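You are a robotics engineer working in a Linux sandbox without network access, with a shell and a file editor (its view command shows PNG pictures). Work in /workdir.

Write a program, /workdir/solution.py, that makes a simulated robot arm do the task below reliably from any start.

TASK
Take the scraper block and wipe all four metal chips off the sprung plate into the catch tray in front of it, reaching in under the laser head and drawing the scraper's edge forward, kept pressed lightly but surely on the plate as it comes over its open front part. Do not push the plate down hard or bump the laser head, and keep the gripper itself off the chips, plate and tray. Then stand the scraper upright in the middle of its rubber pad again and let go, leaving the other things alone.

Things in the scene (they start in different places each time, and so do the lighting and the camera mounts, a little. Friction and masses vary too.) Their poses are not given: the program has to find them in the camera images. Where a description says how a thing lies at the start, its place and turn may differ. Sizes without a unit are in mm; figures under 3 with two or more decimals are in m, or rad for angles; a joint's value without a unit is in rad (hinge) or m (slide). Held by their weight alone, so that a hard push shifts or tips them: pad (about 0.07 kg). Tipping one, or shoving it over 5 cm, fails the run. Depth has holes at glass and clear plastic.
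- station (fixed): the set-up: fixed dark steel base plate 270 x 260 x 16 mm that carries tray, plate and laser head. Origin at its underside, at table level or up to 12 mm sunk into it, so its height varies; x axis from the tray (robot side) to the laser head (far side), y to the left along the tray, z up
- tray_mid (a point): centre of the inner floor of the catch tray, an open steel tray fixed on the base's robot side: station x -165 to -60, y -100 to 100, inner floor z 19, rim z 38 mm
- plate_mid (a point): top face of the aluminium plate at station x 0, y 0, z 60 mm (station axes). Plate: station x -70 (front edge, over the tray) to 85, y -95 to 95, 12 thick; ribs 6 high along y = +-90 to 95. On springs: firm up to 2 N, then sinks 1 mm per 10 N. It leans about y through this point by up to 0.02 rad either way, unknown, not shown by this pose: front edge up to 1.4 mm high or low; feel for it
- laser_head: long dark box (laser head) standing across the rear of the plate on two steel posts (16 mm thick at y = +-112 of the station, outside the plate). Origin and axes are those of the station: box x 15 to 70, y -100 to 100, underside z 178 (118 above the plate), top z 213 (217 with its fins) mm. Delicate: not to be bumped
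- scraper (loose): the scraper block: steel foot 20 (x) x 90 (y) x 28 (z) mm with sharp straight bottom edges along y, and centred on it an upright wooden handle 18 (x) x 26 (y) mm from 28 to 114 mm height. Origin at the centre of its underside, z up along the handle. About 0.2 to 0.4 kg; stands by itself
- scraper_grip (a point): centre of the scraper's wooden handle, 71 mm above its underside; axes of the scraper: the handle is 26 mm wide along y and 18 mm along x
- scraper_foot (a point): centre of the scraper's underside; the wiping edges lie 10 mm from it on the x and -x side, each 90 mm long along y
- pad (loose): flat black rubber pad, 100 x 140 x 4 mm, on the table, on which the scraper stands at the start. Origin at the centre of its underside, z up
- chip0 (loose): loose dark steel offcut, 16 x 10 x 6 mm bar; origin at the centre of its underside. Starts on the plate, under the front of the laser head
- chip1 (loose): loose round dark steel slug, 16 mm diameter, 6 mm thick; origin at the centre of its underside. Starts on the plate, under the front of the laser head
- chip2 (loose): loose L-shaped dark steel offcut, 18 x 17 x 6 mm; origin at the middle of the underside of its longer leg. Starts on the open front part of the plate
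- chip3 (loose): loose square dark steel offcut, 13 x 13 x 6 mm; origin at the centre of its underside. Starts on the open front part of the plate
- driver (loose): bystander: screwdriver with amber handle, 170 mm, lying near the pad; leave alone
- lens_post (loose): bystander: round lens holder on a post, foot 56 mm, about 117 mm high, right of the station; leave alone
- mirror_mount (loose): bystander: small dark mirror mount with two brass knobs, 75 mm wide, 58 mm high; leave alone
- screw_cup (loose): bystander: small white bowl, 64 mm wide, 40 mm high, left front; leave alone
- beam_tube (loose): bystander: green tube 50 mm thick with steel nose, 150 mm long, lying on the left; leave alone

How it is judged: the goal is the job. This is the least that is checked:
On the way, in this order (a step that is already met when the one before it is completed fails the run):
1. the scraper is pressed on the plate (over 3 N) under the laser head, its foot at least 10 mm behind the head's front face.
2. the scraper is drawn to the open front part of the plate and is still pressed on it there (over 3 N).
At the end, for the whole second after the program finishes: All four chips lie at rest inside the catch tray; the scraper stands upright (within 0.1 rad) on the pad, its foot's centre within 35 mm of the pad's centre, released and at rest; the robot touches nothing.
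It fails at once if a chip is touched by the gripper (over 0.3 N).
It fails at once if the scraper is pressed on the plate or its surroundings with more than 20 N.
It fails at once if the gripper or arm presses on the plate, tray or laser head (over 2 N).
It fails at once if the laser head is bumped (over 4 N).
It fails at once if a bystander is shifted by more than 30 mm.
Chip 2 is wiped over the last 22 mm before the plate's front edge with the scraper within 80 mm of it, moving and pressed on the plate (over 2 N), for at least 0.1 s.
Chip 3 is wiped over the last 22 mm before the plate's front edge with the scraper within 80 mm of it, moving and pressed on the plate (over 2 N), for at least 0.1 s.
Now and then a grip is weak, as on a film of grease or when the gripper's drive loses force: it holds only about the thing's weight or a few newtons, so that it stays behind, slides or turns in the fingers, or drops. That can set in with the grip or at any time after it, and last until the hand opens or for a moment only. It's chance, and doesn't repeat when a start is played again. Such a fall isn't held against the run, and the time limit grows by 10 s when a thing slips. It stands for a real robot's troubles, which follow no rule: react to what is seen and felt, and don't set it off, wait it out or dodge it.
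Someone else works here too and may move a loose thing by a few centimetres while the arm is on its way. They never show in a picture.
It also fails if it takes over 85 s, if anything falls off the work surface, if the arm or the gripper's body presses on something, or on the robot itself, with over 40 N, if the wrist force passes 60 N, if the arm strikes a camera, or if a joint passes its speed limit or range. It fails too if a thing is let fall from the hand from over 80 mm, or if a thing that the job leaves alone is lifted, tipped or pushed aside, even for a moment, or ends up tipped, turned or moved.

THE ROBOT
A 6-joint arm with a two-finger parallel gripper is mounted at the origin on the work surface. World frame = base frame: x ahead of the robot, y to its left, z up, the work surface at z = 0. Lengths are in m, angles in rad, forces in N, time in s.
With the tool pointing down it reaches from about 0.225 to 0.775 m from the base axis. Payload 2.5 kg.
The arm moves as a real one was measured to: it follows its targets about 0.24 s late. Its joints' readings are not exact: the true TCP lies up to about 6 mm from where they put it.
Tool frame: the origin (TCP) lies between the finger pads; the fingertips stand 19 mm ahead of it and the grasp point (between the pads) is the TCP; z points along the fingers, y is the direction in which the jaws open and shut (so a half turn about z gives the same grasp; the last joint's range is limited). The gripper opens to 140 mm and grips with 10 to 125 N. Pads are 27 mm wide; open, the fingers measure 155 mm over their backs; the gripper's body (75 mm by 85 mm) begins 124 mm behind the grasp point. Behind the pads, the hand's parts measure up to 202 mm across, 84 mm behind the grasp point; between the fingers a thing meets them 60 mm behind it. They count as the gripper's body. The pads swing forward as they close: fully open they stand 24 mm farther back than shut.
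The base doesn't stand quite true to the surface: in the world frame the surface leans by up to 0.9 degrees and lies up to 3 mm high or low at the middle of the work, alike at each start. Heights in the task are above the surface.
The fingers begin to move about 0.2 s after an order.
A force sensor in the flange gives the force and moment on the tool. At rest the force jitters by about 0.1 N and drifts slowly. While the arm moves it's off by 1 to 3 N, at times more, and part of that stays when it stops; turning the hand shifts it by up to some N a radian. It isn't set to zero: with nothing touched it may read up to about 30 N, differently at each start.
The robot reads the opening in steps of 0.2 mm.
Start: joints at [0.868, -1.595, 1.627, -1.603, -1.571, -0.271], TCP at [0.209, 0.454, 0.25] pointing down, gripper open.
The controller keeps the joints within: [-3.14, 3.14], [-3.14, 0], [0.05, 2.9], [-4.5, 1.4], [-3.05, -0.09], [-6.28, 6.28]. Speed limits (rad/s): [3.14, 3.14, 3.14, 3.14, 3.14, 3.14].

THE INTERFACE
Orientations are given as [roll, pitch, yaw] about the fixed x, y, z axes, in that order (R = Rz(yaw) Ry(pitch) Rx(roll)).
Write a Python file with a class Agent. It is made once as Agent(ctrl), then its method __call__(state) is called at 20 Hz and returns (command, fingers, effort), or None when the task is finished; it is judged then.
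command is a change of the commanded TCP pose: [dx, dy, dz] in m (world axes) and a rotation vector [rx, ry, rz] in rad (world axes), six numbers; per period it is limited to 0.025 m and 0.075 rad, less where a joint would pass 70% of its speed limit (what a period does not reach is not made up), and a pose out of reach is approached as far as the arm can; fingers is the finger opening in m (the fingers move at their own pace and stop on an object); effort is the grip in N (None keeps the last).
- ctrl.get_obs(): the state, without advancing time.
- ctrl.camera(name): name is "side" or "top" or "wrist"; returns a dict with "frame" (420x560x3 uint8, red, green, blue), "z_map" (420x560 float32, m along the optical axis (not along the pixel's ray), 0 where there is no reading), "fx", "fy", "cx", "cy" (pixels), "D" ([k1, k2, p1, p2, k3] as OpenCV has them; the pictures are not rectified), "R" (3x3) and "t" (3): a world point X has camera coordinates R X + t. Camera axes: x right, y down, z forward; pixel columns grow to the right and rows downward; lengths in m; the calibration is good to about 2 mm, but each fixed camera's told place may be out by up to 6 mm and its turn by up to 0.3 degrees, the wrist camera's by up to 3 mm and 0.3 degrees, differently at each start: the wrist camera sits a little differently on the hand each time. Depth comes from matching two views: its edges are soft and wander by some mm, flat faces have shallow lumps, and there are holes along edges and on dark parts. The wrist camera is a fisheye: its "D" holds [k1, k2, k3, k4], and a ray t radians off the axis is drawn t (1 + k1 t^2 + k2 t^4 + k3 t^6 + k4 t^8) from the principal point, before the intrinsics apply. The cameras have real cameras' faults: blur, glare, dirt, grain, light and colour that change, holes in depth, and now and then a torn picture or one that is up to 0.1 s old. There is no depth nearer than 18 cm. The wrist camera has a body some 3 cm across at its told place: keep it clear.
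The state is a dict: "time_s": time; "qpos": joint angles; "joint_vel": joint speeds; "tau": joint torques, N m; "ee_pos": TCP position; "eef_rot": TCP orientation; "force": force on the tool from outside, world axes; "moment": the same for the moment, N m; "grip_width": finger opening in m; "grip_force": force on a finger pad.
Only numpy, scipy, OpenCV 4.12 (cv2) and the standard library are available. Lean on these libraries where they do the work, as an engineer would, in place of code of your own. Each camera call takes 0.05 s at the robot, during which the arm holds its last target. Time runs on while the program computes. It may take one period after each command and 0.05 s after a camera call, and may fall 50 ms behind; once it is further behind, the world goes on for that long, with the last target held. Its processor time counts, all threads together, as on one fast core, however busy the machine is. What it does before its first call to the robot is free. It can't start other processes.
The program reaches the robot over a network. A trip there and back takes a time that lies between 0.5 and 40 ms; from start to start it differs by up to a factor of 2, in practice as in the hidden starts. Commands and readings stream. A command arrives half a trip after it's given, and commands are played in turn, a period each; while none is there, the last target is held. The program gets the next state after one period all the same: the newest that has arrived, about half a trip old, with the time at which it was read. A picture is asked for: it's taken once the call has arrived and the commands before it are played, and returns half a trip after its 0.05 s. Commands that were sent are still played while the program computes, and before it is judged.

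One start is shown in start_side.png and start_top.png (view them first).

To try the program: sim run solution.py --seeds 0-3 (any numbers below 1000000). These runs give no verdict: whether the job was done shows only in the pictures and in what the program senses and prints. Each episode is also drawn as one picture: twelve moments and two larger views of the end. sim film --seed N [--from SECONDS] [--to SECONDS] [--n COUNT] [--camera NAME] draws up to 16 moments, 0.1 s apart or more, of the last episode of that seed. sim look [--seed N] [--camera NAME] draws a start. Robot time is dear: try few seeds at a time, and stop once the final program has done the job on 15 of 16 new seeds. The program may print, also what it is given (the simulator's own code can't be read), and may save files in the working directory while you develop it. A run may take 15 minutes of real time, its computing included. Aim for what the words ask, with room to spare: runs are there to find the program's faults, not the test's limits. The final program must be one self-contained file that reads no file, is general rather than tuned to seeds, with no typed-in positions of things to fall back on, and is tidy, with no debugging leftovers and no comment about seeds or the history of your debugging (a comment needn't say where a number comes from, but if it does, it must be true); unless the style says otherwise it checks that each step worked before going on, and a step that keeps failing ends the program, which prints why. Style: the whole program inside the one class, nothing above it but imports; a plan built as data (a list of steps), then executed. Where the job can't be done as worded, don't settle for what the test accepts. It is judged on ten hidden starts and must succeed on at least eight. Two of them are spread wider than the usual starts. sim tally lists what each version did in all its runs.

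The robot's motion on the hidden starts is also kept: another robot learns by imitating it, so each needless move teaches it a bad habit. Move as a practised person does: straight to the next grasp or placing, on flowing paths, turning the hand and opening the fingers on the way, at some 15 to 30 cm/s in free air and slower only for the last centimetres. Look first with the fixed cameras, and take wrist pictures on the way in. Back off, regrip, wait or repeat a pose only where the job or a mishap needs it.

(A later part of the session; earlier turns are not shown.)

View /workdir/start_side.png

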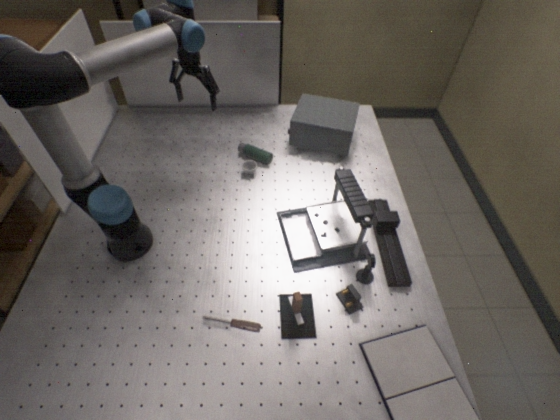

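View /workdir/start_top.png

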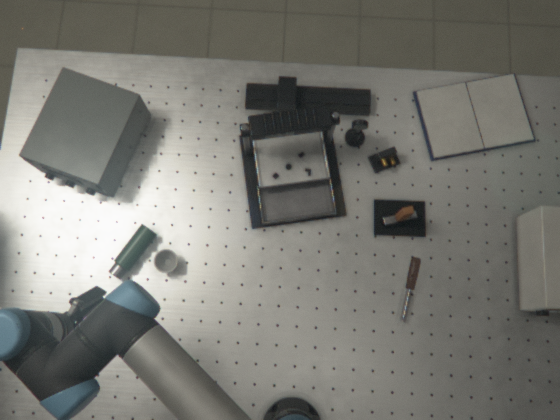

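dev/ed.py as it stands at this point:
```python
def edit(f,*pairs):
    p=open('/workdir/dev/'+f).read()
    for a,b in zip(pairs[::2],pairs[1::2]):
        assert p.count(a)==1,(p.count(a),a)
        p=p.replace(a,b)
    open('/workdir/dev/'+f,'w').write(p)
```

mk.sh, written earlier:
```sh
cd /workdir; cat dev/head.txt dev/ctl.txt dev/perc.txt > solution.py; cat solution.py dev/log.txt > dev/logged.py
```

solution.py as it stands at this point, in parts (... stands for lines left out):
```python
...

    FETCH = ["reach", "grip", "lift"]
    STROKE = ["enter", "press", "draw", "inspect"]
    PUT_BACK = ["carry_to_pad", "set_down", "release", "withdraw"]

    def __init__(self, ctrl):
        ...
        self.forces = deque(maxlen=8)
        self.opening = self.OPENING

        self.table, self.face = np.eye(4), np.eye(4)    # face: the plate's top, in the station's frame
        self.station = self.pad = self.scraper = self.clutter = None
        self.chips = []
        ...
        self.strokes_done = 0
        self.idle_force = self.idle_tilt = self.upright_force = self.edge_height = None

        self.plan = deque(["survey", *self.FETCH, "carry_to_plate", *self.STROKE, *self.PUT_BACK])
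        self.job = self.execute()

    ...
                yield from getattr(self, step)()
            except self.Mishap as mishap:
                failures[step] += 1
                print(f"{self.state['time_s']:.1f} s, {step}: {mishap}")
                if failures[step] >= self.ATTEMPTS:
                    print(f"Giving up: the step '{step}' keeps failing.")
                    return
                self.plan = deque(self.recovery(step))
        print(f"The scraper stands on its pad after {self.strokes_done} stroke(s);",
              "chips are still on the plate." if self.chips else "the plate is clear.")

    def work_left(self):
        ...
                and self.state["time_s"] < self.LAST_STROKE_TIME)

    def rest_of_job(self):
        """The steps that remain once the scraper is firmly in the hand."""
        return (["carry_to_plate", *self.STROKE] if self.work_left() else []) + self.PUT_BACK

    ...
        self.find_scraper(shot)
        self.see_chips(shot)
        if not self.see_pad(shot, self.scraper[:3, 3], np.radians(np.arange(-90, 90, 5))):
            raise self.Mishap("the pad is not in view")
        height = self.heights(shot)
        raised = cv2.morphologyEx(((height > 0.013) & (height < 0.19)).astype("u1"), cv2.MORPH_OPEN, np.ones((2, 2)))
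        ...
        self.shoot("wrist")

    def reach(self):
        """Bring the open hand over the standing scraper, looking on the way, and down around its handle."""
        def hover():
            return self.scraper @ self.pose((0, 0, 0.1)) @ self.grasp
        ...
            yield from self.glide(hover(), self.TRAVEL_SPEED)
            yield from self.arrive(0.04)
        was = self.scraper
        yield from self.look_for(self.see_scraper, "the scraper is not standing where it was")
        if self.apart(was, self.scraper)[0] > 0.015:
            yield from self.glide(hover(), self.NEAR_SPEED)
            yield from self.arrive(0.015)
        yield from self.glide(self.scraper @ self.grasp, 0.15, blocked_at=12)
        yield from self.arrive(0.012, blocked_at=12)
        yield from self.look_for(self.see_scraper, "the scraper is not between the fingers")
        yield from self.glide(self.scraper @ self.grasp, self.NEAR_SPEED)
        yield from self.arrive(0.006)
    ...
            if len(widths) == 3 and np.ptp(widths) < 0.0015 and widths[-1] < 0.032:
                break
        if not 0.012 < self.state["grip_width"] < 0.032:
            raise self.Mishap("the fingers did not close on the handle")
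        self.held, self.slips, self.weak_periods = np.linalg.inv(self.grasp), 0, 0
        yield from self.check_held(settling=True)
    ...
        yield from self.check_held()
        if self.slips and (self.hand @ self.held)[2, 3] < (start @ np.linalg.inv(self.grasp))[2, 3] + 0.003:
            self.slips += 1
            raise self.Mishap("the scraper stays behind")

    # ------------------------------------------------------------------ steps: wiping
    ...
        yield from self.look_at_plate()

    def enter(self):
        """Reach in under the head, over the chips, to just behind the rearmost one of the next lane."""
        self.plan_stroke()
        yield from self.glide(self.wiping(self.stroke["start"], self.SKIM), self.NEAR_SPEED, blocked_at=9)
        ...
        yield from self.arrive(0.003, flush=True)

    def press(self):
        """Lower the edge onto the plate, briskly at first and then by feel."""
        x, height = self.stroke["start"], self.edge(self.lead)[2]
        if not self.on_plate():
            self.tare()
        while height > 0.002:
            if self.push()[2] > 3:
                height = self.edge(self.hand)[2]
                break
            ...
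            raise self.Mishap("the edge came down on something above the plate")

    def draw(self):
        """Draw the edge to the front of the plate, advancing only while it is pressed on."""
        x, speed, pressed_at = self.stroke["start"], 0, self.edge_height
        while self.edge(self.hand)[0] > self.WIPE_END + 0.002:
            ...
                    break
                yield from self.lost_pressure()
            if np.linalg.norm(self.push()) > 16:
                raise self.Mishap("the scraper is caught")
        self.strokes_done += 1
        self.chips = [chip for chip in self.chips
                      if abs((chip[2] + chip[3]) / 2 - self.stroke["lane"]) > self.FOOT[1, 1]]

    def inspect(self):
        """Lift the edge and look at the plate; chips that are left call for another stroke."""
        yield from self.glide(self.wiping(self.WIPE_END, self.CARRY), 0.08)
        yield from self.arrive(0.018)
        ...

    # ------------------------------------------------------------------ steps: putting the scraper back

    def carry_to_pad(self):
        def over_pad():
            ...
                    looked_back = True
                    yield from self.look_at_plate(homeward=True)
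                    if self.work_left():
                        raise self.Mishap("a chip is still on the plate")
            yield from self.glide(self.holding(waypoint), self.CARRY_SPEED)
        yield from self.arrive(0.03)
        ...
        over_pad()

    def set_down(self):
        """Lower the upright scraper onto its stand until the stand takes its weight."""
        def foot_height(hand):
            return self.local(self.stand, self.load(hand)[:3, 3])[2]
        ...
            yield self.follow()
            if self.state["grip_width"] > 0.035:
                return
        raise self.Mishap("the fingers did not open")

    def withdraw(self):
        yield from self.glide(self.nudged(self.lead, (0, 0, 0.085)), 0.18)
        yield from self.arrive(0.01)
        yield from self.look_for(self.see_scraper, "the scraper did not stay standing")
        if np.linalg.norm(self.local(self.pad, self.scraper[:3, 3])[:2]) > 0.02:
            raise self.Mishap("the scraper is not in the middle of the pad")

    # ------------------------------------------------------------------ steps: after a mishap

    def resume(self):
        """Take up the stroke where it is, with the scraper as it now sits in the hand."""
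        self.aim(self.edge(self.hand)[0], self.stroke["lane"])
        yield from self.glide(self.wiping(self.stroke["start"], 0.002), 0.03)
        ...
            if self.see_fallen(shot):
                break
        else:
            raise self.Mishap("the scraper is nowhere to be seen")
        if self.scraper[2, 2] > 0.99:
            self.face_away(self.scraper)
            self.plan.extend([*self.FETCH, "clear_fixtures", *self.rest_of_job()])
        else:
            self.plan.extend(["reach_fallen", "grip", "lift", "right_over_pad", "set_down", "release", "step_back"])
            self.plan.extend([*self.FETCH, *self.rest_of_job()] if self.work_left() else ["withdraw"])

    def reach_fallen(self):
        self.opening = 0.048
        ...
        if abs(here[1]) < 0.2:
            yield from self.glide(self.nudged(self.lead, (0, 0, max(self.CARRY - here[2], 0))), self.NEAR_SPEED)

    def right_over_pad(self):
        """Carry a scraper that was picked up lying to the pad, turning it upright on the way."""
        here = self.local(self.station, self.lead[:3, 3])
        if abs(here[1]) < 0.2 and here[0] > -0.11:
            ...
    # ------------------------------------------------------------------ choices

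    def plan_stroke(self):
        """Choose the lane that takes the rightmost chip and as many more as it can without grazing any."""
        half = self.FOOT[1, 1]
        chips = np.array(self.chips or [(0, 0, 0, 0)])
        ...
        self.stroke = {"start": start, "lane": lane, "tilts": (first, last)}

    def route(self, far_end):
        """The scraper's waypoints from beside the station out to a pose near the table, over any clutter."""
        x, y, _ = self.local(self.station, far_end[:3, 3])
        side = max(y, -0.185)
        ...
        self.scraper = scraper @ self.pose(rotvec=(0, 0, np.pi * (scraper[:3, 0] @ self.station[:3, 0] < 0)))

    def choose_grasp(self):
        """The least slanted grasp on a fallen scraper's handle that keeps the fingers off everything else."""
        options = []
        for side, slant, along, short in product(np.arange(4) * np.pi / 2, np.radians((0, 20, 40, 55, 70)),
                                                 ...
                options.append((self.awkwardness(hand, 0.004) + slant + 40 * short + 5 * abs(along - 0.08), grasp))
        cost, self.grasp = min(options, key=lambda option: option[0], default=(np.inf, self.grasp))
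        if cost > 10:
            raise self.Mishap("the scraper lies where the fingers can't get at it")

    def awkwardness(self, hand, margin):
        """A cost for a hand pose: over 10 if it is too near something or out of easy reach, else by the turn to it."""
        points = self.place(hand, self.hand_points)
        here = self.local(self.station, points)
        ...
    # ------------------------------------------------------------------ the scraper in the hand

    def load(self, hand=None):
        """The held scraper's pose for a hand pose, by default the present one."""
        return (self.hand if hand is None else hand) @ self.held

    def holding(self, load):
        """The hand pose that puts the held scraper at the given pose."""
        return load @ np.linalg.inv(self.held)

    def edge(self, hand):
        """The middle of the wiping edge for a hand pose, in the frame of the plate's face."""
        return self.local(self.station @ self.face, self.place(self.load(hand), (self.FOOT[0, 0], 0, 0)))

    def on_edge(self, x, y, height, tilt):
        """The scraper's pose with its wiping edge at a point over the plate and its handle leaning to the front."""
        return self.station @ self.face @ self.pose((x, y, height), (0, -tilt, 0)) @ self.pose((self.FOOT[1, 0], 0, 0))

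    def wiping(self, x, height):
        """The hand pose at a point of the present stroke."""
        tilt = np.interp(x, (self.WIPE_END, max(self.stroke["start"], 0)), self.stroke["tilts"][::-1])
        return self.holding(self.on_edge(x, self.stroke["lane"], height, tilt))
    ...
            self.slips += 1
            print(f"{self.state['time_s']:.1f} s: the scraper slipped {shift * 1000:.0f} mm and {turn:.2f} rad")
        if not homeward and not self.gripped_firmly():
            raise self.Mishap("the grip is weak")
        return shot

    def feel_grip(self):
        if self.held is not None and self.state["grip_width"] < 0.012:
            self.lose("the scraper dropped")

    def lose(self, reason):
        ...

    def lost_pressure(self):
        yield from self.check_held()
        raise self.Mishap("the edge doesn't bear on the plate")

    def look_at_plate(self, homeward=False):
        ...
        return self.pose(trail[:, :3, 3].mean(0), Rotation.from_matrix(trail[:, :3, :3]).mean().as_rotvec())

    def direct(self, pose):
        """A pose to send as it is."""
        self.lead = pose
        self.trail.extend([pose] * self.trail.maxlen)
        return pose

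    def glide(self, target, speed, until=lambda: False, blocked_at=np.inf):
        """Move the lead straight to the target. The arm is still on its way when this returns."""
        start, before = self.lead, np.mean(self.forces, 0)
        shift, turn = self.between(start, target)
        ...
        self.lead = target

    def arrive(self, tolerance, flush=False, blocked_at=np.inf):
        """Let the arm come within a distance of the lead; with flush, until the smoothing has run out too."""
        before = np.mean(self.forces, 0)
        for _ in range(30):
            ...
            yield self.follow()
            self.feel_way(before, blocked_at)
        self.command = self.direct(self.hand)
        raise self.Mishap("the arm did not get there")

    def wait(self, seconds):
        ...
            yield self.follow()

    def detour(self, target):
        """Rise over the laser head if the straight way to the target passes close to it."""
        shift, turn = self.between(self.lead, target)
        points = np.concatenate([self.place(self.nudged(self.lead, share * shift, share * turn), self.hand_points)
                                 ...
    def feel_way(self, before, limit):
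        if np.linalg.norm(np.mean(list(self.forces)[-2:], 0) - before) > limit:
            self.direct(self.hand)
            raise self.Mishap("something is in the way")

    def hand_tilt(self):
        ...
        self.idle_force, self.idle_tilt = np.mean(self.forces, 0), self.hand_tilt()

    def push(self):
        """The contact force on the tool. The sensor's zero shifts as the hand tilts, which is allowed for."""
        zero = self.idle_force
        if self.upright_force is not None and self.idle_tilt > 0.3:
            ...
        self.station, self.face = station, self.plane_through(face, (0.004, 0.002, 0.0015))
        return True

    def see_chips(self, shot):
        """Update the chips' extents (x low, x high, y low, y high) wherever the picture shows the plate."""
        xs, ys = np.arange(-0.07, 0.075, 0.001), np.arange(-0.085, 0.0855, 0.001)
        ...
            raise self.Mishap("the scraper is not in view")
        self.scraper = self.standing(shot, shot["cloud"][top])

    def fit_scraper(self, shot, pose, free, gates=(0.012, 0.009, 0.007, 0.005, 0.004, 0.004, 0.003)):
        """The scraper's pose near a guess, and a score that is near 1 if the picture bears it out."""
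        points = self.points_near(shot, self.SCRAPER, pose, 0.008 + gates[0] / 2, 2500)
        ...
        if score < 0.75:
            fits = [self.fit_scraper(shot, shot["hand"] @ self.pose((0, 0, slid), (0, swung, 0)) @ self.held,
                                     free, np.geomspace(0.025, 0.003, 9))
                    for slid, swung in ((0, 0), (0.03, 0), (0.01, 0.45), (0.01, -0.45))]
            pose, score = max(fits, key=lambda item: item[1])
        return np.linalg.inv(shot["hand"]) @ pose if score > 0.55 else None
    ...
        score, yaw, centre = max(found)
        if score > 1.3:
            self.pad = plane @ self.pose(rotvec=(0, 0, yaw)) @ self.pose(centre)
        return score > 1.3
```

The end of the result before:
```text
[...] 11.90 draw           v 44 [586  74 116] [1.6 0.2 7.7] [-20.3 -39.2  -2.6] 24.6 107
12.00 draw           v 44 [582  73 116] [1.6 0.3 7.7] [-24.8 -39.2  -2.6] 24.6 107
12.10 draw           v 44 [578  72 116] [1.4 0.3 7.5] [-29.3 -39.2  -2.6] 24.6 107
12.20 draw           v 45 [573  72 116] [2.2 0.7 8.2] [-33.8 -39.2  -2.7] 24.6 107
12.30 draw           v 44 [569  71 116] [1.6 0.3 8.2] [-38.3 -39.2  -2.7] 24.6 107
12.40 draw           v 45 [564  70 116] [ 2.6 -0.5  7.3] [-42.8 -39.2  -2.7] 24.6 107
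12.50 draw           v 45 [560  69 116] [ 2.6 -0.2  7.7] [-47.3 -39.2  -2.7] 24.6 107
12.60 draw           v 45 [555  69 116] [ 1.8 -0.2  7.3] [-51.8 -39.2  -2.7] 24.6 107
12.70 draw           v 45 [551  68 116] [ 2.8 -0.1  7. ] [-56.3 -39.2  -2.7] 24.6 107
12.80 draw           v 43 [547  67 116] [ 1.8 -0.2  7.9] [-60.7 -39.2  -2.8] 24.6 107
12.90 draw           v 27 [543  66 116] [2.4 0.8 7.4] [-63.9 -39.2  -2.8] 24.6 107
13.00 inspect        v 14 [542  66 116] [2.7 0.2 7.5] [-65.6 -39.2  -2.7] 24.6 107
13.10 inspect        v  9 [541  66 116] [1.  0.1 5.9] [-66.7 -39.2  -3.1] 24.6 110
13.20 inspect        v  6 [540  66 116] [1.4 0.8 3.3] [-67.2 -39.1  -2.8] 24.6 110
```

```bash
cd /workdir; cat > dev/ctl.txt <<'E'
    PERIOD = 0.05
    GRIP_FORCE = 110
    GRIP_HEIGHT = 0.071     # where the handle is held, above the foot
    OPENING = 0.07
    TRAVEL_SPEED, CARRY_SPEED, NEAR_SPEED, WIPE_SPEED = 0.28, 0.22, 0.13, 0.045
    TURN_SPEED = 0.9
    WIPE_FORCE = 8
    WIPE_END = -0.067       # station x of the edge; the leaning face has tipped the chips off by then
    SKIM, CARRY = 0.014, 0.024      # heights of the edge above the plate that clear the chips, and the ribs
    ATTEMPTS = 4            # failures of one step that end the program
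    MOST_SLIPS = 2          # slips of one grip that are put up with
    MOST_STROKES, LAST_STROKE_TIME = 6, 68

    FETCH = ["reach", "grip", "lift"]
    STROKE = ["enter", "press", "draw", "inspect"]
    PUT_BACK = ["carry_to_pad", "set_down", "release", "withdraw"]
    JOB = ["survey", *FETCH, "carry_to_plate", *STROKE, *PUT_BACK]

    def __init__(self, ctrl):
        cv2.setNumThreads(1)
        self.ctrl = ctrl
        self.random = np.random.default_rng(0)
        self.rays = {}
        self.hand_points = np.concatenate([list(product(*np.linspace(*box, 6).T)) for box in self.HAND])
        self.state = self.hand = self.hand_in_camera = None
        self.command = self.lead = None     # the pose last sent, and the unsmoothed one that it follows
        self.trail = deque(maxlen=7)
        self.forces = deque(maxlen=8)
        self.idle_force = self.idle_tilt = self.upright_force = None
        self.opening = self.OPENING

        self.table, self.face = np.eye(4), np.eye(4)    # face: the plate's top, in the station's frame
        self.station = self.pad = self.scraper = self.clutter = None
        self.chips = []
        self.top_grasp = self.pose((0, 0, self.GRIP_HEIGHT), (np.pi, 0, 0))
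        self.grasp = self.top_grasp     # the hand's intended pose on the scraper
        self.held = None                # the scraper's measured pose in the hand
        self.held_width = None
        self.slips = self.slack_periods = 0
        self.stand = None               # where the scraper is being set down
        self.stroke = self.edge_height = None
        self.strokes_done = 0

        self.plan = deque(self.JOB)
        self.failed = None              # the last step of the job that went wrong
        self.job = self.execute()

    def __call__(self, state):
        self.state = state
        self.hand = self.pose(state["ee_pos"], Rotation.from_euler("xyz", state["eef_rot"]).as_rotvec())
        self.forces.append(np.asarray(state["force"]))
        if self.command is None:
            self.command = self.direct(self.hand)
        target = next(self.job, None)
        if target is None:
            return None
        shift, turn = self.between(self.command, target)
        share = 1 / max(1, np.linalg.norm(shift) / 0.024, np.linalg.norm(turn) / 0.07)
        self.command = self.nudged(self.command, shift * share, turn * share)
        return np.r_[shift, turn] * share, self.opening, self.GRIP_FORCE

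    # ------------------------------------------------------------------ the plan

    def execute(self):
        failures = Counter()
        while self.plan:
            step = self.plan.popleft()
            try:
                yield from getattr(self, step)()
            except self.Mishap as mishap:
                failures[step] += 1
                print(f"{self.state['time_s']:.1f} s, {step}: {mishap}")
                if failures[step] >= self.ATTEMPTS:
                    print(f"Giving up: the step '{step}' keeps failing.")
                    return
                self.failed = self.failed if step == "take_stock" else step
                self.plan = deque(self.JOB if step == "survey" else ["take_stock"])
        print(f"The scraper stands on its pad after {self.strokes_done} stroke(s);",
              "chips are still on the plate." if self.chips else "the plate is clear.")

    def work_left(self):
        return (bool(self.chips or not self.strokes_done) and self.strokes_done < self.MOST_STROKES
                and self.state["time_s"] < self.LAST_STROKE_TIME)

    def rest_of_job(self):
        """The steps that remain once the scraper is firmly in the hand."""
        return (["carry_to_plate", *self.STROKE] if self.work_left() else []) + self.PUT_BACK

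    def recovery(self):
        """The steps that finish the job after a mishap."""
        regrip = ["release", *self.FETCH, *self.rest_of_job()]
        if self.held is None:
            return ["search"]
        if self.failed in ("grip", "lift") and self.apart(self.load(), self.scraper)[0] < 0.004:
            self.scraper = self.load()
            return regrip if self.grasp is self.top_grasp else ["release", "search"]
        if self.grasp is not self.top_grasp:
            return self.stand_fallen()
        if self.failed == "set_down":
            return ["set_down", *(["release", "withdraw"] if self.on_pad(self.stand) and not self.work_left() else regrip)]
        if not self.gripped_firmly() and (self.work_left() or self.failed not in self.PUT_BACK):
            return ["stand_up", "set_down", *regrip]
        if self.failed in ("press", "draw") and self.on_plate() and self.slips:
            return ["resume", *self.STROKE[1:], *self.PUT_BACK]
        if self.failed == "enter" and self.slips:
            return self.STROKE + self.PUT_BACK
        return (["back_out"] if self.failed in self.STROKE else []) + self.rest_of_job()

    def stand_fallen(self):
        """The steps that remain once a fallen scraper is in the hand."""
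        return ["right_over_pad", "set_down", "release", "withdraw",
                *(self.FETCH + self.rest_of_job() if self.work_left() else [])]

    # ------------------------------------------------------------------ steps: fetching the scraper

    def survey(self):
        """Find everything with the top camera."""
        yield self.command
        shot = self.shoot("top")
        self.see_table(shot)
        self.find_station(shot)
        self.find_scraper(shot)
        self.see_chips(shot)
        if not self.see_pad(shot, self.scraper[:3, 3], np.radians(np.arange(-90, 90, 5))):
            raise self.Mishap("the pad is not in view")
        self.find_clutter(shot)
        self.shoot("wrist")

    def reach(self):
        """Bring the open hand over the standing scraper, looking on the way, and down around its handle."""
        def hover():
            return self.scraper @ self.pose((0, 0, 0.1)) @ self.grasp

        self.opening, self.grasp = self.OPENING, self.top_grasp
        self.face_away()
        if self.apart(self.hand, hover())[0] > 0.2:
            yield from self.detour(hover())
            yield from self.glide(hover(), self.TRAVEL_SPEED, until=lambda: self.apart(self.hand, hover())[0] < 0.17)
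            self.see_scraper(self.shoot("wrist"))
        if np.linalg.norm(self.local(self.scraper, self.hand[:3, 3])[:2]) > 0.015:
            yield from self.glide(hover(), self.TRAVEL_SPEED)
            yield from self.arrive(0.04)
        was = self.scraper
        yield from self.look_for(self.see_scraper, "the scraper is not standing where it was")
        if self.apart(was, self.scraper)[0] > 0.015:
            yield from self.glide(hover(), self.NEAR_SPEED)
            yield from self.arrive(0.015)
        yield from self.glide(self.scraper @ self.grasp, 0.15, wary=True)
        yield from self.arrive(0.012, wary=True)
        yield from self.look_for(self.see_scraper, "the scraper is not between the fingers")
        yield from self.glide(self.scraper @ self.grasp, self.NEAR_SPEED)
        yield from self.arrive(0.006)

    def grip(self):
        self.opening = 0
        widths = deque(maxlen=3)
        for _ in range(30):
            yield self.follow()
            widths.append(self.state["grip_width"])
            if len(widths) == 3 and np.ptp(widths) < 0.0015 and widths[-1] < 0.032:
                break
        if not 0.012 < self.state["grip_width"] < 0.032:
            raise self.Mishap("the fingers did not close on the handle")
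        self.held, self.slack_periods = np.linalg.inv(self.grasp), 0
        yield from self.look_at_load()
        self.scraper, self.slips = self.load(), 0

    def lift(self):
        """Lift straight up, on or beside the station far enough to clear it, and see that the scraper comes along."""
        _, y, z = self.local(self.station, self.scraper[:3, 3])
        rise = max(0.03, self.CARRY - z) if abs(y) < 0.19 else 0.03
        yield from self.glide(self.nudged(self.lead, (0, 0, rise)), 0.08)
        yield from self.arrive(rise - 0.008)
        yield from self.check_load()
        if self.load()[2, 3] < self.scraper[2, 3] + 0.0025:
            raise self.Mishap("the scraper stays behind")

    # ------------------------------------------------------------------ steps: wiping

    def carry_to_plate(self):
        """Carry the scraper to the front of the plate, leaning it and looking at the chips on the way."""
        self.plan_stroke()
        if self.local(self.station, self.load()[:3, 3])[1] < -0.15:
            for waypoint in self.route(self.load(self.lead))[::-1]:
                yield from self.glide(self.holding(waypoint), self.CARRY_SPEED)
        if self.hand_tilt() < 0.1:
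            self.upright_force = np.mean(self.forces, 0)
        yield from self.glide(self.wiping(self.WIPE_END, self.CARRY), self.CARRY_SPEED)
        self.see_plate((yield from self.check_load()))
        self.plan_stroke()
        yield from self.glide(self.wiping(self.WIPE_END, self.CARRY), self.CARRY_SPEED)
        yield from self.arrive(0.025)
        self.see_plate((yield from self.check_load()))

    def enter(self):
        """Reach in under the head, over the chips, to just behind the rearmost one of the next lane."""
        self.plan_stroke()
        x, _, height = self.edge(self.lead)
        if height < 0.85 * self.SKIM:
            yield from self.glide(self.wiping(x, self.SKIM), 0.05)
            yield from self.arrive(0.004)
        yield from self.glide(self.wiping(self.stroke["start"], self.SKIM), self.NEAR_SPEED, wary=True)
        yield from self.arrive(0.008, wary=True)
        yield from self.check_load()
        yield from self.glide(self.wiping(self.stroke["start"], self.SKIM), self.NEAR_SPEED)
        yield from self.arrive(0.003, flush=True)

    def press(self):
        """Lower the edge onto the plate, briskly at first and then by feel."""
        x, height = self.stroke["start"], self.edge(self.lead)[2]
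        while height > 0.002:
            if self.edge(self.hand)[2] > 0.008 and not self.felt_slip():
                self.tare()
            if self.push()[2] > 3 or self.felt_slip():
                height = min(height + 0.005, self.edge(self.hand)[2])
                break
            height -= 0.018 * self.PERIOD
            yield self.direct(self.wiping(x, height))
        self.edge_height = height
        while self.push()[2] < 0.65 * self.WIPE_FORCE:
            yield self.bear_down(x)
            if self.edge_height < -0.0055:
                self.lose_pressure()
        if self.edge(self.hand)[2] > 0.0035:
            raise self.Mishap("the edge met something sooner than expected")

    def draw(self):
        """Draw the edge to the front of the plate, advancing only while it is pressed on."""
        x, speed, pressed_at, deadline = self.stroke["start"], 0, self.edge_height, self.state["time_s"] + 10
        while self.edge(self.hand)[0] > self.WIPE_END + 0.002:
            at_brink = x < self.WIPE_END + 0.006
            wanted = self.WIPE_SPEED * (1 if at_brink else np.clip((self.push()[2] - 3) / 2, 0, 1))
            speed += np.clip(wanted - speed, -0.012, 0.008)
            x = max(x - speed * self.PERIOD, self.WIPE_END - 0.001)
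            yield self.bear_down(x)
            if self.edge_height < pressed_at - 0.0045:
                if at_brink:
                    break
                self.lose_pressure()
            if np.linalg.norm(self.push()) > 16 or self.state["time_s"] > deadline:
                self.direct(self.nudged(self.hand, (0, 0, 0.002)))
                raise self.Mishap("the scraper is caught")
        self.strokes_done += 1
        self.chips = [chip for chip in self.chips
                      if abs((chip[2] + chip[3]) / 2 - self.stroke["lane"]) > self.FOOT[1, 1]]

    def inspect(self):
        """Lift the edge and look at the plate; chips that are left call for another stroke."""
        yield from self.glide(self.wiping(self.WIPE_END, self.CARRY), 0.08)
        yield from self.arrive(0.018)
        shot = yield from self.check_load()
        self.see_plate(shot)
        if self.work_left():
            self.plan.extendleft(self.STROKE[::-1])
        else:
            self.see_pad_again(shot)

    # ------------------------------------------------------------------ steps: putting the scraper back

    def carry_to_pad(self):
        """Carry the scraper over the pad, with a look back at the whole plate once it is out of the way."""
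        def over_pad():
            self.stand = self.upright(self.pad[:3, 3], self.yaw(self.station))
            return self.stand @ self.pose((0, 0, 0.025))

        def off_plate():
            return self.local(self.station, self.hand[:3, 3])[1] < -0.13

        looked_back = off_plate()
        for waypoint in ([] if looked_back else self.route(over_pad())) + [over_pad()]:
            if not looked_back:
                yield from self.glide(self.holding(waypoint), self.CARRY_SPEED, until=off_plate)
                if off_plate():
                    looked_back = True
                    self.see_plate((yield from self.look_at_load()))
                    if self.work_left():
                        raise self.Mishap("a chip is still on the plate")
            yield from self.glide(self.holding(waypoint), self.CARRY_SPEED)
        yield from self.arrive(0.03)
        self.see_pad_again((yield from self.look_at_load()))
        if self.apart(self.load(self.lead), over_pad())[0] > 0.01:
            yield from self.glide(self.holding(over_pad()), self.NEAR_SPEED)

    def set_down(self):
        """Lower the upright scraper onto its stand until the stand takes its weight."""
        def foot_height():
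            return self.local(self.stand, self.load()[:3, 3])[2]

        def above(height):
            return self.holding(self.stand @ self.pose((0, 0, height)))

        height = np.clip(foot_height(), 0.001, 0.004)
        wary = self.slips <= self.MOST_SLIPS and not self.slack_periods
        yield from self.glide(above(height), 0.07, wary=wary)
        yield from self.arrive(0.004, flush=True, wary=wary)
        self.tare()
        while height > -0.004 and self.push()[2] < (5 if foot_height() > 0.004 else 2):
            height -= (0.015 if height > 0.002 else 0.005) * self.PERIOD
            yield self.direct(above(height))
        yield self.direct(above(max(height, foot_height())))
        self.scraper = self.load()

    def release(self):
        self.held, self.opening = None, 0.055
        for _ in range(30):
            yield self.follow()
            if self.state["grip_width"] > 0.035:
                return
        raise self.Mishap("the fingers did not open")

    def withdraw(self):
        yield from self.glide(self.nudged(self.lead, (0, 0, 0.085)), 0.18)
        yield from self.arrive(0.01)
        yield from self.look_for(self.see_scraper, "the scraper did not stay standing")
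        if not self.on_pad(self.scraper):
            raise self.Mishap("the scraper is not in the middle of the pad")

    # ------------------------------------------------------------------ steps: after a mishap

    def take_stock(self):
        """Stop, see how the scraper sits in the hand, and plan the rest."""
        if self.held is not None:
            for _ in range(6):
                yield self.follow()
            yield from self.arrive(0.003)
            yield from self.look_at_load()
        self.plan.extend(self.recovery())

    def resume(self):
        """Take up the stroke where it is, with the scraper as it now sits in the hand."""
        self.aim(self.edge(self.hand)[0], self.stroke["lane"])
        yield from self.glide(self.wiping(self.stroke["start"], 0.0015), 0.03)
        yield from self.arrive(0.002, flush=True)

    def back_out(self):
        yield from self.glide(self.wiping(self.edge(self.hand)[0], self.SKIM), 0.05)
        yield from self.arrive(0.004)
        yield from self.glide(self.wiping(self.WIPE_END, self.CARRY), self.NEAR_SPEED)

    def stand_up(self):
        """Bring a slipping scraper upright over the nearest place where it can stand for a new grip."""
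        self.slips = self.MOST_SLIPS + 1
        load = self.load()
        x, y, z = self.local(self.station, load[:3, 3])
        if self.on_plate():     # the plate bears it while it is drawn from under the head and righted
            for limit, lean in ((0.005, 1), (-0.025, 0.7), (-0.04, 0.3), (-0.04, 0)):
                x, y, _ = self.edge(self.hand)
                self.stand = self.on_edge(np.clip(x, -0.055, limit), y, 0, lean * self.stroke["tilts"][1])
                yield from self.glide(self.holding(self.nudged(self.stand, (0, 0, 0.001))), 0.07)
                yield from self.arrive(0.004)
                yield from self.look_at_load()
            return
        if y > -0.17:
            self.stand = self.station @ self.pose((-0.125, 0, self.TRAY[0, 1, 2]))
            if x > -0.04:
                yield from self.glide(self.nudged(self.lead, self.station[:3, 0] * (-0.06 - x)), self.NEAR_SPEED)
            height = max(z, 0.012) - self.TRAY[0, 1, 2]
        else:
            self.stand = self.upright(self.pad[:3, 3], self.yaw(self.station))
            height = max(self.local(self.stand, load[:3, 3])[2], 0.015)
        yield from self.glide(self.holding(self.stand @ self.pose((0, 0, height))), self.CARRY_SPEED)
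        yield from self.arrive(0.01)
        yield from self.look_at_load()

    def search(self):
        """Look down on the place where the scraper was lost, and plan from how it stands or lies."""
        self.opening = 0.048
        yield from self.glide(self.lead @ self.pose((0, 0, -0.08)), self.NEAR_SPEED)
        lost_at = self.local(self.station, self.scraper[:3, 3])
        for offset in ((-0.07, 0), (-0.14, -0.08), (-0.14, 0.08)):
            spot = lost_at[:2] + offset
            if abs(spot[1]) < 0.22:
                spot[0] = min(spot[0], -0.13)
            spot = self.place(self.station, (*spot, 0))[:2]
            view = self.upright((*spot * max(1, 0.28 / np.linalg.norm(spot)), 0.22), self.yaw(self.station))
            yield from self.glide(view @ self.pose(rotvec=(np.pi, 0, 0)), self.CARRY_SPEED)
            yield from self.arrive(0.008)
            shot = self.shoot("wrist")
            if self.see_fallen(shot):
                break
        else:
            raise self.Mishap("the scraper is nowhere to be seen")
        self.face_away()
        if self.scraper[2, 2] < 0.99:
            self.plan.extend(["reach_fallen", "grip", "lift", *self.stand_fallen()])
        elif self.awkwardness(self.scraper @ self.top_grasp, 0.005) < 10:
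            self.plan.extend(self.FETCH + self.rest_of_job())
        else:
            raise self.Mishap("the scraper stands where the hand can't get at it")

    def reach_fallen(self):
        self.choose_grasp()
        hover = self.scraper @ self.grasp @ self.pose((0, 0, -0.07))
        yield from self.glide(self.nudged(hover, (0, 0, max(self.lead[2, 3] - hover[2, 3] - 0.03, 0))), self.CARRY_SPEED)
        yield from self.glide(hover, self.NEAR_SPEED)
        yield from self.arrive(0.004)
        shot = self.shoot("wrist")
        self.see_station(shot)
        pose, score = self.fit_scraper(shot, self.scraper, np.ones(6))
        if score > 0.6:
            self.scraper = pose
            self.choose_grasp()
        yield from self.glide(self.scraper @ self.grasp @ self.pose((0, 0, -0.03)), self.NEAR_SPEED)
        yield from self.arrive(0.006)
        yield from self.glide(self.scraper @ self.grasp, 0.05, wary=True)
        yield from self.arrive(0.002, wary=True)

    def right_over_pad(self):
        """Carry a scraper that was picked up lying to the pad, turning it upright on the way."""
        x, y, _ = self.local(self.station, self.lead[:3, 3])
        if abs(y) < 0.2 and x > -0.11:
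            yield from self.glide(self.nudged(self.lead, self.station[:3, 0] * (-0.11 - x) + (0, 0, 0.02)),
                                  self.NEAR_SPEED)
        yield from self.glide(self.nudged(self.lead, (0, 0, max(0.19 - self.lead[2, 3], 0))), self.CARRY_SPEED)
        stands = [self.upright(self.pad[:3, 3], yaw) for yaw in np.arange(24) * np.pi / 12]
        self.stand = min(stands, key=lambda stand: self.awkwardness(self.holding(stand), 0.02))
        yield from self.glide(self.holding(self.stand @ self.pose((0, 0, 0.11))), self.CARRY_SPEED)
        yield from self.arrive(0.03)
        yield from self.look_at_load()
        yield from self.glide(self.holding(self.stand @ self.pose((0, 0, 0.03))), self.NEAR_SPEED)
        yield from self.arrive(0.015)
        self.see_table((yield from self.look_at_load()))
        x, y, _ = self.local(self.table, self.pad[:3, 3])
        self.stand = self.upright(self.place(self.table, (x, y, self.PAD[2])), self.yaw(self.stand))

    # ------------------------------------------------------------------ choices

    def plan_stroke(self):
        """Choose the lane that takes the rightmost chip and as many more as it can without grazing any."""
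        half = self.FOOT[1, 1]
        chips = np.array(self.chips or [(0, 0, 0, 0)])
        lanes = np.arange(-0.038, 0.0385, 0.001)[:, None]
        inside = np.minimum(chips[:, 2] - (lanes - half), lanes + half - chips[:, 3])
        outside = np.maximum(chips[:, 2] - (lanes + half), lanes - half - chips[:, 3])
        merit = (100 * np.minimum(inside[:, chips[:, 2].argmin()], 0.004) + 0.1 * (inside > 0.001).sum(1)
                 + 3 * np.minimum(np.maximum(inside, outside).min(1), 0.015) - 0.1 * abs(lanes[:, 0]))
        best = merit.argmax()
        start = chips[outside[best] < 0.004, 1].max(initial=self.WIPE_END) + 0.012
        if not self.strokes_done:
            start = max(start, self.HEAD[0, 0] + 0.015)
        self.aim(min(start, 0.075), lanes[best, 0])

    def aim(self, start, lane):
        """Lean the scraper enough to clear the head, and less at the end if the wrist would come too near the base."""
        (front, _, bottom), (back, _, top) = self.HEAD
        outline = np.r_[np.linspace((front, lane, bottom), (front, lane, top), 9),
                        np.linspace((front, lane, bottom), (back, lane, bottom), 12)]
        head = self.place(self.station, outline)
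        for first in np.radians(np.arange(30, 56)):
            loads = [self.on_edge(start, lane, height, first) for height in (0, self.SKIM)]
            if all(self.distance(self.SCRAPER, self.local(load, head))[0].min() > 0.013
                   and self.distance(self.HAND, self.local(self.holding(load), head))[0].min() > 0.013
                   for load in loads):
                break
        for last in np.linspace(first, np.radians(20), 12):
            if self.wrist_radius(self.holding(self.on_edge(self.WIPE_END, lane, 0, last))) > 0.21:
                break
        self.stroke = {"start": start, "lane": lane, "tilts": (first, last)}

    def route(self, far_end):
        """The scraper's waypoints from beside the station out to a pose near the table, over any clutter."""
        x, y, _ = self.local(self.station, far_end[:3, 3])
        side = max(y, -0.185)
        on_line = np.interp(side, (y, -0.035), (x, self.WIPE_END))
        gate = self.station @ self.pose((min(on_line, -0.055), side, self.CARRY))
        line = cKDTree(np.linspace(gate[:2, 3], far_end[:2, 3], 24))
        below = self.clutter.data[line.query(self.clutter.data[:, :2], distance_upper_bound=0.065)[0] < 1]
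        if len(below) < 6:
            return [gate]
        height = max(below[:, 2].max() + 0.03, gate[2, 3])
        return [self.nudged(pose, (0, 0, max(height - pose[2, 3], 0))) for pose in (gate, far_end)]

    def face_away(self):
        """Of the scraper's two equivalent frames, keep the one whose x axis points away from the robot."""
        if self.scraper[:3, 0] @ self.station[:3, 0] < 0:
            self.scraper = self.scraper @ self.pose(rotvec=(0, 0, np.pi))

    def choose_grasp(self):
        """The least slanted grasp on a fallen scraper's handle that keeps the fingers off everything else."""
        options = []
        for side, slant, along, short in product(np.arange(4) * np.pi / 2, np.radians((0, 20, 40, 55, 70)),
                                                 (0.07, 0.085, 0.098), np.arange(7) * 0.004):
            grasp = (self.pose((0, 0, along), (0, 0, side)) @ self.pose(rotvec=(0, -slant, 0))
                     @ self.pose((0, 0, short), (np.pi, 0, 0)))
            hand = self.scraper @ grasp
            if hand[2, 2] < -0.7 and abs(hand[2, 1]) < 0.45:
                options.append((self.awkwardness(hand, 0.004) + slant + 40 * short + 5 * abs(along - 0.08), grasp))
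        cost, self.grasp = min(options, key=lambda option: option[0], default=(np.inf, self.grasp))
        if cost > 10:
            raise self.Mishap("the scraper lies where the fingers can't get at it")

    def awkwardness(self, hand, margin):
        """A cost for a hand pose: over 10 if it is too near something or out of easy reach, else by the turn to it."""
        points = self.place(hand, self.hand_points)
        chip_layers = np.array([self.PLATE, self.TRAY[0]]) + [[0, 0, 0], [0, 0, 0.005]]
        room = min(self.distance(np.r_[self.FIXTURES, chip_layers], self.local(self.station, points))[0].min(),
                   self.local(self.table, points)[:, 2].min(),
                   self.clutter.query(points, distance_upper_bound=0.05)[0].min() - 0.008)
        in_reach = 0.22 < self.wrist_radius(hand) < 0.76
        return 20 * (room < margin) + 10 * (not in_reach) + 0.2 * self.apart(self.lead, hand)[1]

    def wrist_radius(self, hand):
        return np.linalg.norm(self.place(hand, (0, 0, -0.325))[:2])

    # ------------------------------------------------------------------ the scraper in the hand

    def load(self, hand=None):
        """The held scraper's pose for a hand pose, by default the present one."""
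        return (self.hand if hand is None else hand) @ self.held

    def holding(self, load):
        """The hand pose that puts the held scraper at the given pose."""
        return load @ np.linalg.inv(self.held)

    def edge(self, hand):
        """The middle of the wiping edge for a hand pose, in the frame of the plate's face."""
        return self.local(self.station @ self.face, self.place(self.load(hand), (self.FOOT[0, 0], 0, 0)))

    def on_edge(self, x, y, height, tilt):
        """The scraper's pose with its wiping edge at a point over the plate and its handle leaning to the front."""
        return self.station @ self.face @ self.pose((x, y, height), (0, -tilt, 0)) @ self.pose((self.FOOT[1, 0], 0, 0))

    def wiping(self, x, height):
        """The hand pose at a point of the present stroke."""
        tilt = np.interp(x, (self.WIPE_END, max(self.stroke["start"], 0)), self.stroke["tilts"][::-1])
        return self.holding(self.on_edge(x, self.stroke["lane"], height, tilt))

    def on_plate(self):
        x, y, height = self.edge(self.hand)
        return self.stroke is not None and x > -0.072 and abs(y) < 0.06 and -0.01 < height < 0.004

    def on_pad(self, pose):
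        return np.linalg.norm(self.local(self.pad, pose[:3, 3])[:2]) < 0.02

    def gripped_firmly(self):
        shift, turn = self.apart(self.held, np.linalg.inv(self.grasp))
        return self.slips <= self.MOST_SLIPS and shift < 0.025 and turn < 0.25 and self.slack_periods < 8

    def look_at_load(self):
        """Measure the scraper's seat in the hand, and return the picture."""
        for _ in range(3):
            shot = self.shoot("wrist")
            held = self.see_held(shot)
            self.held_width = self.state["grip_width"]
            if held is not None:
                shift, turn = self.apart(self.held, held)
                self.held = held
                if shift > 0.004 or turn > 0.06:
                    self.slips += 1
                    print(f"{self.state['time_s']:.1f} s: the scraper slipped {shift * 1000:.0f} mm, {turn:.2f} rad")
                return shot
            yield self.follow()
        self.slips = self.MOST_SLIPS + 1
        return shot

    def check_load(self):
        shot = yield from self.look_at_load()
        if not self.gripped_firmly():
            self.halt("the grip is weak")
        return shot

    def felt_slip(self):
        """Whether the fingers have given or closed since the last look, or the load has just jolted."""
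        return self.held is not None and (abs(self.state["grip_width"] - self.held_width) > 0.0005
                                          or np.linalg.norm(self.forces[-1] - self.forces[-2]) > 5)

    def feel_grip(self):
        if self.held is None:
            return
        if self.state["grip_width"] < 0.012:
            self.scraper, self.held = self.load(), None
            self.halt("the scraper dropped")
        self.slack_periods = self.slack_periods + 1 if self.state["grip_force"] < self.GRIP_FORCE / 2 else 0
        if self.slack_periods == 8 and self.work_left() and self.slips <= self.MOST_SLIPS:
            self.halt("the fingers have lost their force")

    def lose_pressure(self):
        self.slips += 1
        self.halt("the edge doesn't bear on the plate")

    def look_for(self, see, complaint):
        for _ in range(3):
            if see(self.shoot("wrist")):
                return
            yield self.follow()
        self.halt(complaint)

    # ------------------------------------------------------------------ motion and force

    def follow(self):
        """The next pose to send: the mean of the lead's recent poses, which rounds corners, starts and stops."""
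        self.feel_grip()
        self.trail.append(self.lead)
        trail = np.array(self.trail)
        return self.pose(trail[:, :3, 3].mean(0), Rotation.from_matrix(trail[:, :3, :3]).mean().as_rotvec())

    def direct(self, pose):
        """A pose to send as it is."""
        self.lead = pose
        self.trail.extend([pose] * self.trail.maxlen)
        return pose

    def halt(self, reason):
        """Stop where the arm can, a little beyond where it is, and report a mishap."""
        shift, turn = self.between(self.hand, self.command)
        self.direct(self.nudged(self.hand, 0.5 * shift, 0.5 * turn))
        raise self.Mishap(reason)

    def glide(self, target, speed, until=lambda: False, wary=False):
        """Move the lead straight to the target. The arm is still on its way when this returns."""
        start = self.lead
        shift, turn = self.between(start, target)
        periods = round(max(np.linalg.norm(shift) / speed, np.linalg.norm(turn) / self.TURN_SPEED) / self.PERIOD)
        for share in np.linspace(0, 1, periods + 1)[1:]:
            if until():
                return
            self.lead = self.nudged(start, share * shift, share * turn)
            yield self.follow()
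            if wary:
                self.feel_way()
        self.lead = target

    def arrive(self, tolerance, flush=False, wary=False):
        """Let the arm come within a distance of the lead; with flush, until the smoothing has run out too."""
        for _ in range(30):
            shift, turn = self.apart(self.hand, self.lead)
            if max(shift, 0.1 * turn) < tolerance and (not flush or self.apart(self.command, self.lead)[0] < 0.0005):
                return
            yield self.follow()
            if wary:
                self.feel_way()
        self.command = self.hand
        self.halt("the arm did not get there")

    def detour(self, target):
        """Rise over the laser head if the straight way to the target passes close to it."""
        shift, turn = self.between(self.lead, target)
        points = np.concatenate([self.place(self.nudged(self.lead, share * shift, share * turn), self.hand_points)
                                 for share in np.linspace(0, 1, 15)])
        if self.distance(np.array([self.HEAD, *self.POSTS]), self.local(self.station, points))[0].min() < 0.035:
            for share in (0.2, 0.85):
                waypoint = self.nudged(target, (share - 1) * shift, (share - 1) * turn)
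                waypoint[2, 3] = self.station[2, 3] + self.HEAD[1, 2] + 0.06
                yield from self.glide(waypoint, self.TRAVEL_SPEED)

    def feel_way(self):
        """Stop short at a touch or a slip."""
        forces = np.array(self.forces)
        touched = np.linalg.norm(forces[-2:].mean(0) - forces[:3].mean(0)) > 8
        if touched or self.felt_slip():
            self.direct(self.hand)
            raise self.Mishap("something is in the way" if touched else "the scraper moved in the fingers")

    def hand_tilt(self):
        return np.arccos(np.clip(-self.hand[2, 2], -1, 1))

    def tare(self):
        self.idle_force, self.idle_tilt = np.mean(self.forces, 0), self.hand_tilt()

    def push(self):
        """The contact force on the tool. The sensor's zero shifts as the hand tilts, which is allowed for."""
        zero = self.idle_force
        if self.upright_force is not None and self.idle_tilt > 0.3:
            zero = self.upright_force + (zero - self.upright_force) * self.hand_tilt() / self.idle_tilt
        return np.mean(list(self.forces)[-2:], 0) - zero

    def bear_down(self, x):
        """One period of the force loop: the hand pose with the edge at x, at a height that holds the wiping force."""
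        self.feel_grip()
        force = self.push()[2]
        self.edge_height += 0.00065 * (force - self.WIPE_FORCE) * self.PERIOD
        return self.direct(self.wiping(x, self.edge_height + 0.00005 * max(force, 0)))

E
cat > dev/e2.py <<'E'
from ed import edit
edit('perc.txt',
"    def see_chips(self, shot):",'''    def see_plate(self, shot):
        if self.see_station(shot):
            self.see_chips(shot)

    def see_chips(self, shot):''',
"    def fit_scraper(",'''    def find_clutter(self, shot):
        """Remember the points of all other things that stand on the table."""
        height = self.heights(shot)
        raised = cv2.morphologyEx(((height > 0.013) & (height < 0.19)).astype("u1"), cv2.MORPH_OPEN, np.ones((2, 2)))
        points = shot["cloud"][raised > 0]
        off_station = self.distance(self.FIXTURES, self.local(self.station, points))[0] > 0.03
        off_scraper = np.linalg.norm(self.local(self.scraper, points)[:, :2], axis=1) > 0.062
        self.clutter = cKDTree(points[off_station & off_scraper])

    def fit_scraper(''',
"((0, 0), (0.03, 0), (0.01, 0.45), (0.01, -0.45))","((0, 0), (0.025, 0), (0.05, 0), (0.01, 0.45), (0.01, -0.45))",
"        return score > 1.3\n",'''        return score > 1.3

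    def see_pad_again(self, shot):
        self.see_table(shot)
        self.see_pad(shot, self.pad[:3, 3], self.yaw(self.pad) + np.radians(np.arange(-30, 31, 5)))
''')
edit('ctl.txt',
"""        while height > 0.002:
            if self.edge(self.hand)[2] > 0.008 and""","""        if not self.on_plate():
            self.tare()
        while height > 0.002:
            if self.edge(self.hand)[2] > 0.008 and""")
edit('log.txt',"'clear_fixtures'","'take_stock'","            if x: print","            if n=='take_stock':x=str(list(s.plan)[:4])\n            if n in('search','reach_fallen','stand_up','right_over_pad','resume'):x='%s %s'%((s.local(s.station,(s.scraper if s.held is None else s.load())[:3,3])*1e3).round(),(s.scraper if s.held is None else s.load())[:3,2].round(2))\n            if x: print")
E
cd dev; python e2.py; cd ..; sh dev/mk.sh
cat > dev/emu.sh <<'E'
# usage: emu.sh step delay opening duration seed   (dev only: overrides the finger order to mimic a weak grip or a drop)
cd /workdir; cp dev/logged.py dev/emu.py; cat >> dev/emu.py <<F
    t0=None; over=False
    def hook(s,r):
        t=s.state['time_s']
        if s.t0 is None and s.step=='$1': s.t0=t+$2
        if s.t0 is not None and t>=s.t0 and not s.over:
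            if t>s.t0+$4 or r[1]>0.03: s.over=True; return r
            return r[0],$3,10
        return r
F
sim run dev/emu.py --seeds $5
E
sh dev/emu.sh draw 0.4 0.0259 99 20; sh dev/emu.sh carry_to_plate 0.7 0.032 0.4 21
```

```text
seed 20: ran (36.95 s, 0.06 s of it while the program computed)
  peaks (forces smoothed over 0.04 s; joint_speed as a share of its limit): {'wrist_N': 9.99, 'joint_speed': 0.34}
  printed:
    /workdir/data/run011
      4.6-5.1 grip held [ 0.4  1.2 71.2] [0.004 0.004 0.01 ]
      7.6-9.0 enter {'start': 0.033, 'lane': -0.038, 'tilts': [0.559, 0.559]} chips [[-51, -40, 14, 30], [-26, -10, -25, -7], [8, 21, -62, -45], [17, 32, 16, 30]]
      9.0-10.4 press h -0.5
    11.4 s, draw: the fingers have lost their force
    11.7 s: the scraper slipped 5 mm, 0.05 rad
      11.4-11.7 take_stock ['stand_up', 'set_down', 'release', 'reach']
      11.7-14.3 stand_up [-30. -39.   2.] [-0.    0.01  1.  ]
      14.3-14.8 set_down h 0.1 F 3.4
      15.3-15.8 grip held [ 0.5  0.5 71.4] [0.001 0.004 0.009]
      17.5-19.0 enter {'start': 0.044, 'lane': 0.0, 'tilts': [0.646, 0.646]} chips [[-51, -40, 14, 30], [15, 32, 14, 29]]
      19.0-20.3 press h -0.2
      20.3-23.2 draw Fz 4.1..8.4 |F|max 8.8 h -2.4
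      23.2-23.7 inspect held [ 3.1  0.7 71.2] [0.007 0.029 0.005]
    24.8 s, carry_to_pad: a chip is still on the plate
      24.8-25.5 take_stock ['carry_to_plate', 'enter', 'press', 'draw']
      26.8-27.7 enter {'start': -0.031, 'lane': -0.033, 'tilts': [0.524, 0.524]} chips [[-52, -43, -63, -47]]
      27.7-29.1 press h -0.5
      29.1-30.3 draw Fz 5.7..7.3 |F|max 7.4 h -1.4
      30.3-30.8 inspect held [ 4.6  1.  71.1] [0.005 0.043 0.007]
      30.8-32.7 carry_to_pad held [ 4.6  1.2 71.3] [ 0.001  0.044 -0.002]
      32.7-34.3 set_down h -0.4 F 7.1
      34.6-35.5 withdraw off [-0.3  0.6 -0.4]
    The scraper stands on its pad after 2 stroke(s); the plate is clear.
seed 20 drawn, picture: /workdir/pics/film_21_20.png
1 run
seed 21: ran (16.32 s, 0.44 s of it while the program computed)
  peaks (forces smoothed over 0.04 s; joint_speed as a share of its limit): {'wrist_N': 11.0, 'joint_speed': 0.35}
  printed:
    /workdir/data/run012
      4.0-4.5 grip held [-0.2  0.8 71.4] [-0.001 -0.001  0.003]
    6.4 s, carry_to_plate: the fingers have lost their force
    6.5 s, take_stock: the scraper dropped
      6.5-6.5 take_stock ['search']
      6.5-7.8 search [-115. -201.  -32.] [ 0.99  0.12 -0.08]
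    7.8 s, reach_fallen: the scraper lies where the fingers can't get at it
      7.8-7.8 take_stock ['search']
      7.8-9.5 search [-117. -196.  -19.] [ 1.    0.07 -0.03]
    9.5 s, reach_fallen: the scraper lies where the fingers can't get at it
      9.5-9.5 take_stock ['search']
      9.5-11.1 search [-118. -198.  -19.] [ 0.99  0.09 -0.04]
    11.1 s, reach_fallen: the scraper lies where the fingers can't get at it
      11.1-11.1 take_stock ['search']
      11.1-12.7 search [-116. -196.  -42.] [0.98 0.08 0.2 ]
    14.9 s, reach_fallen: the scraper lies where the fingers can't get at it
    Giving up: the step 'reach_fallen' keeps failing.
seed 21 drawn, picture: /workdir/pics/film_22_21.png
1 run
```

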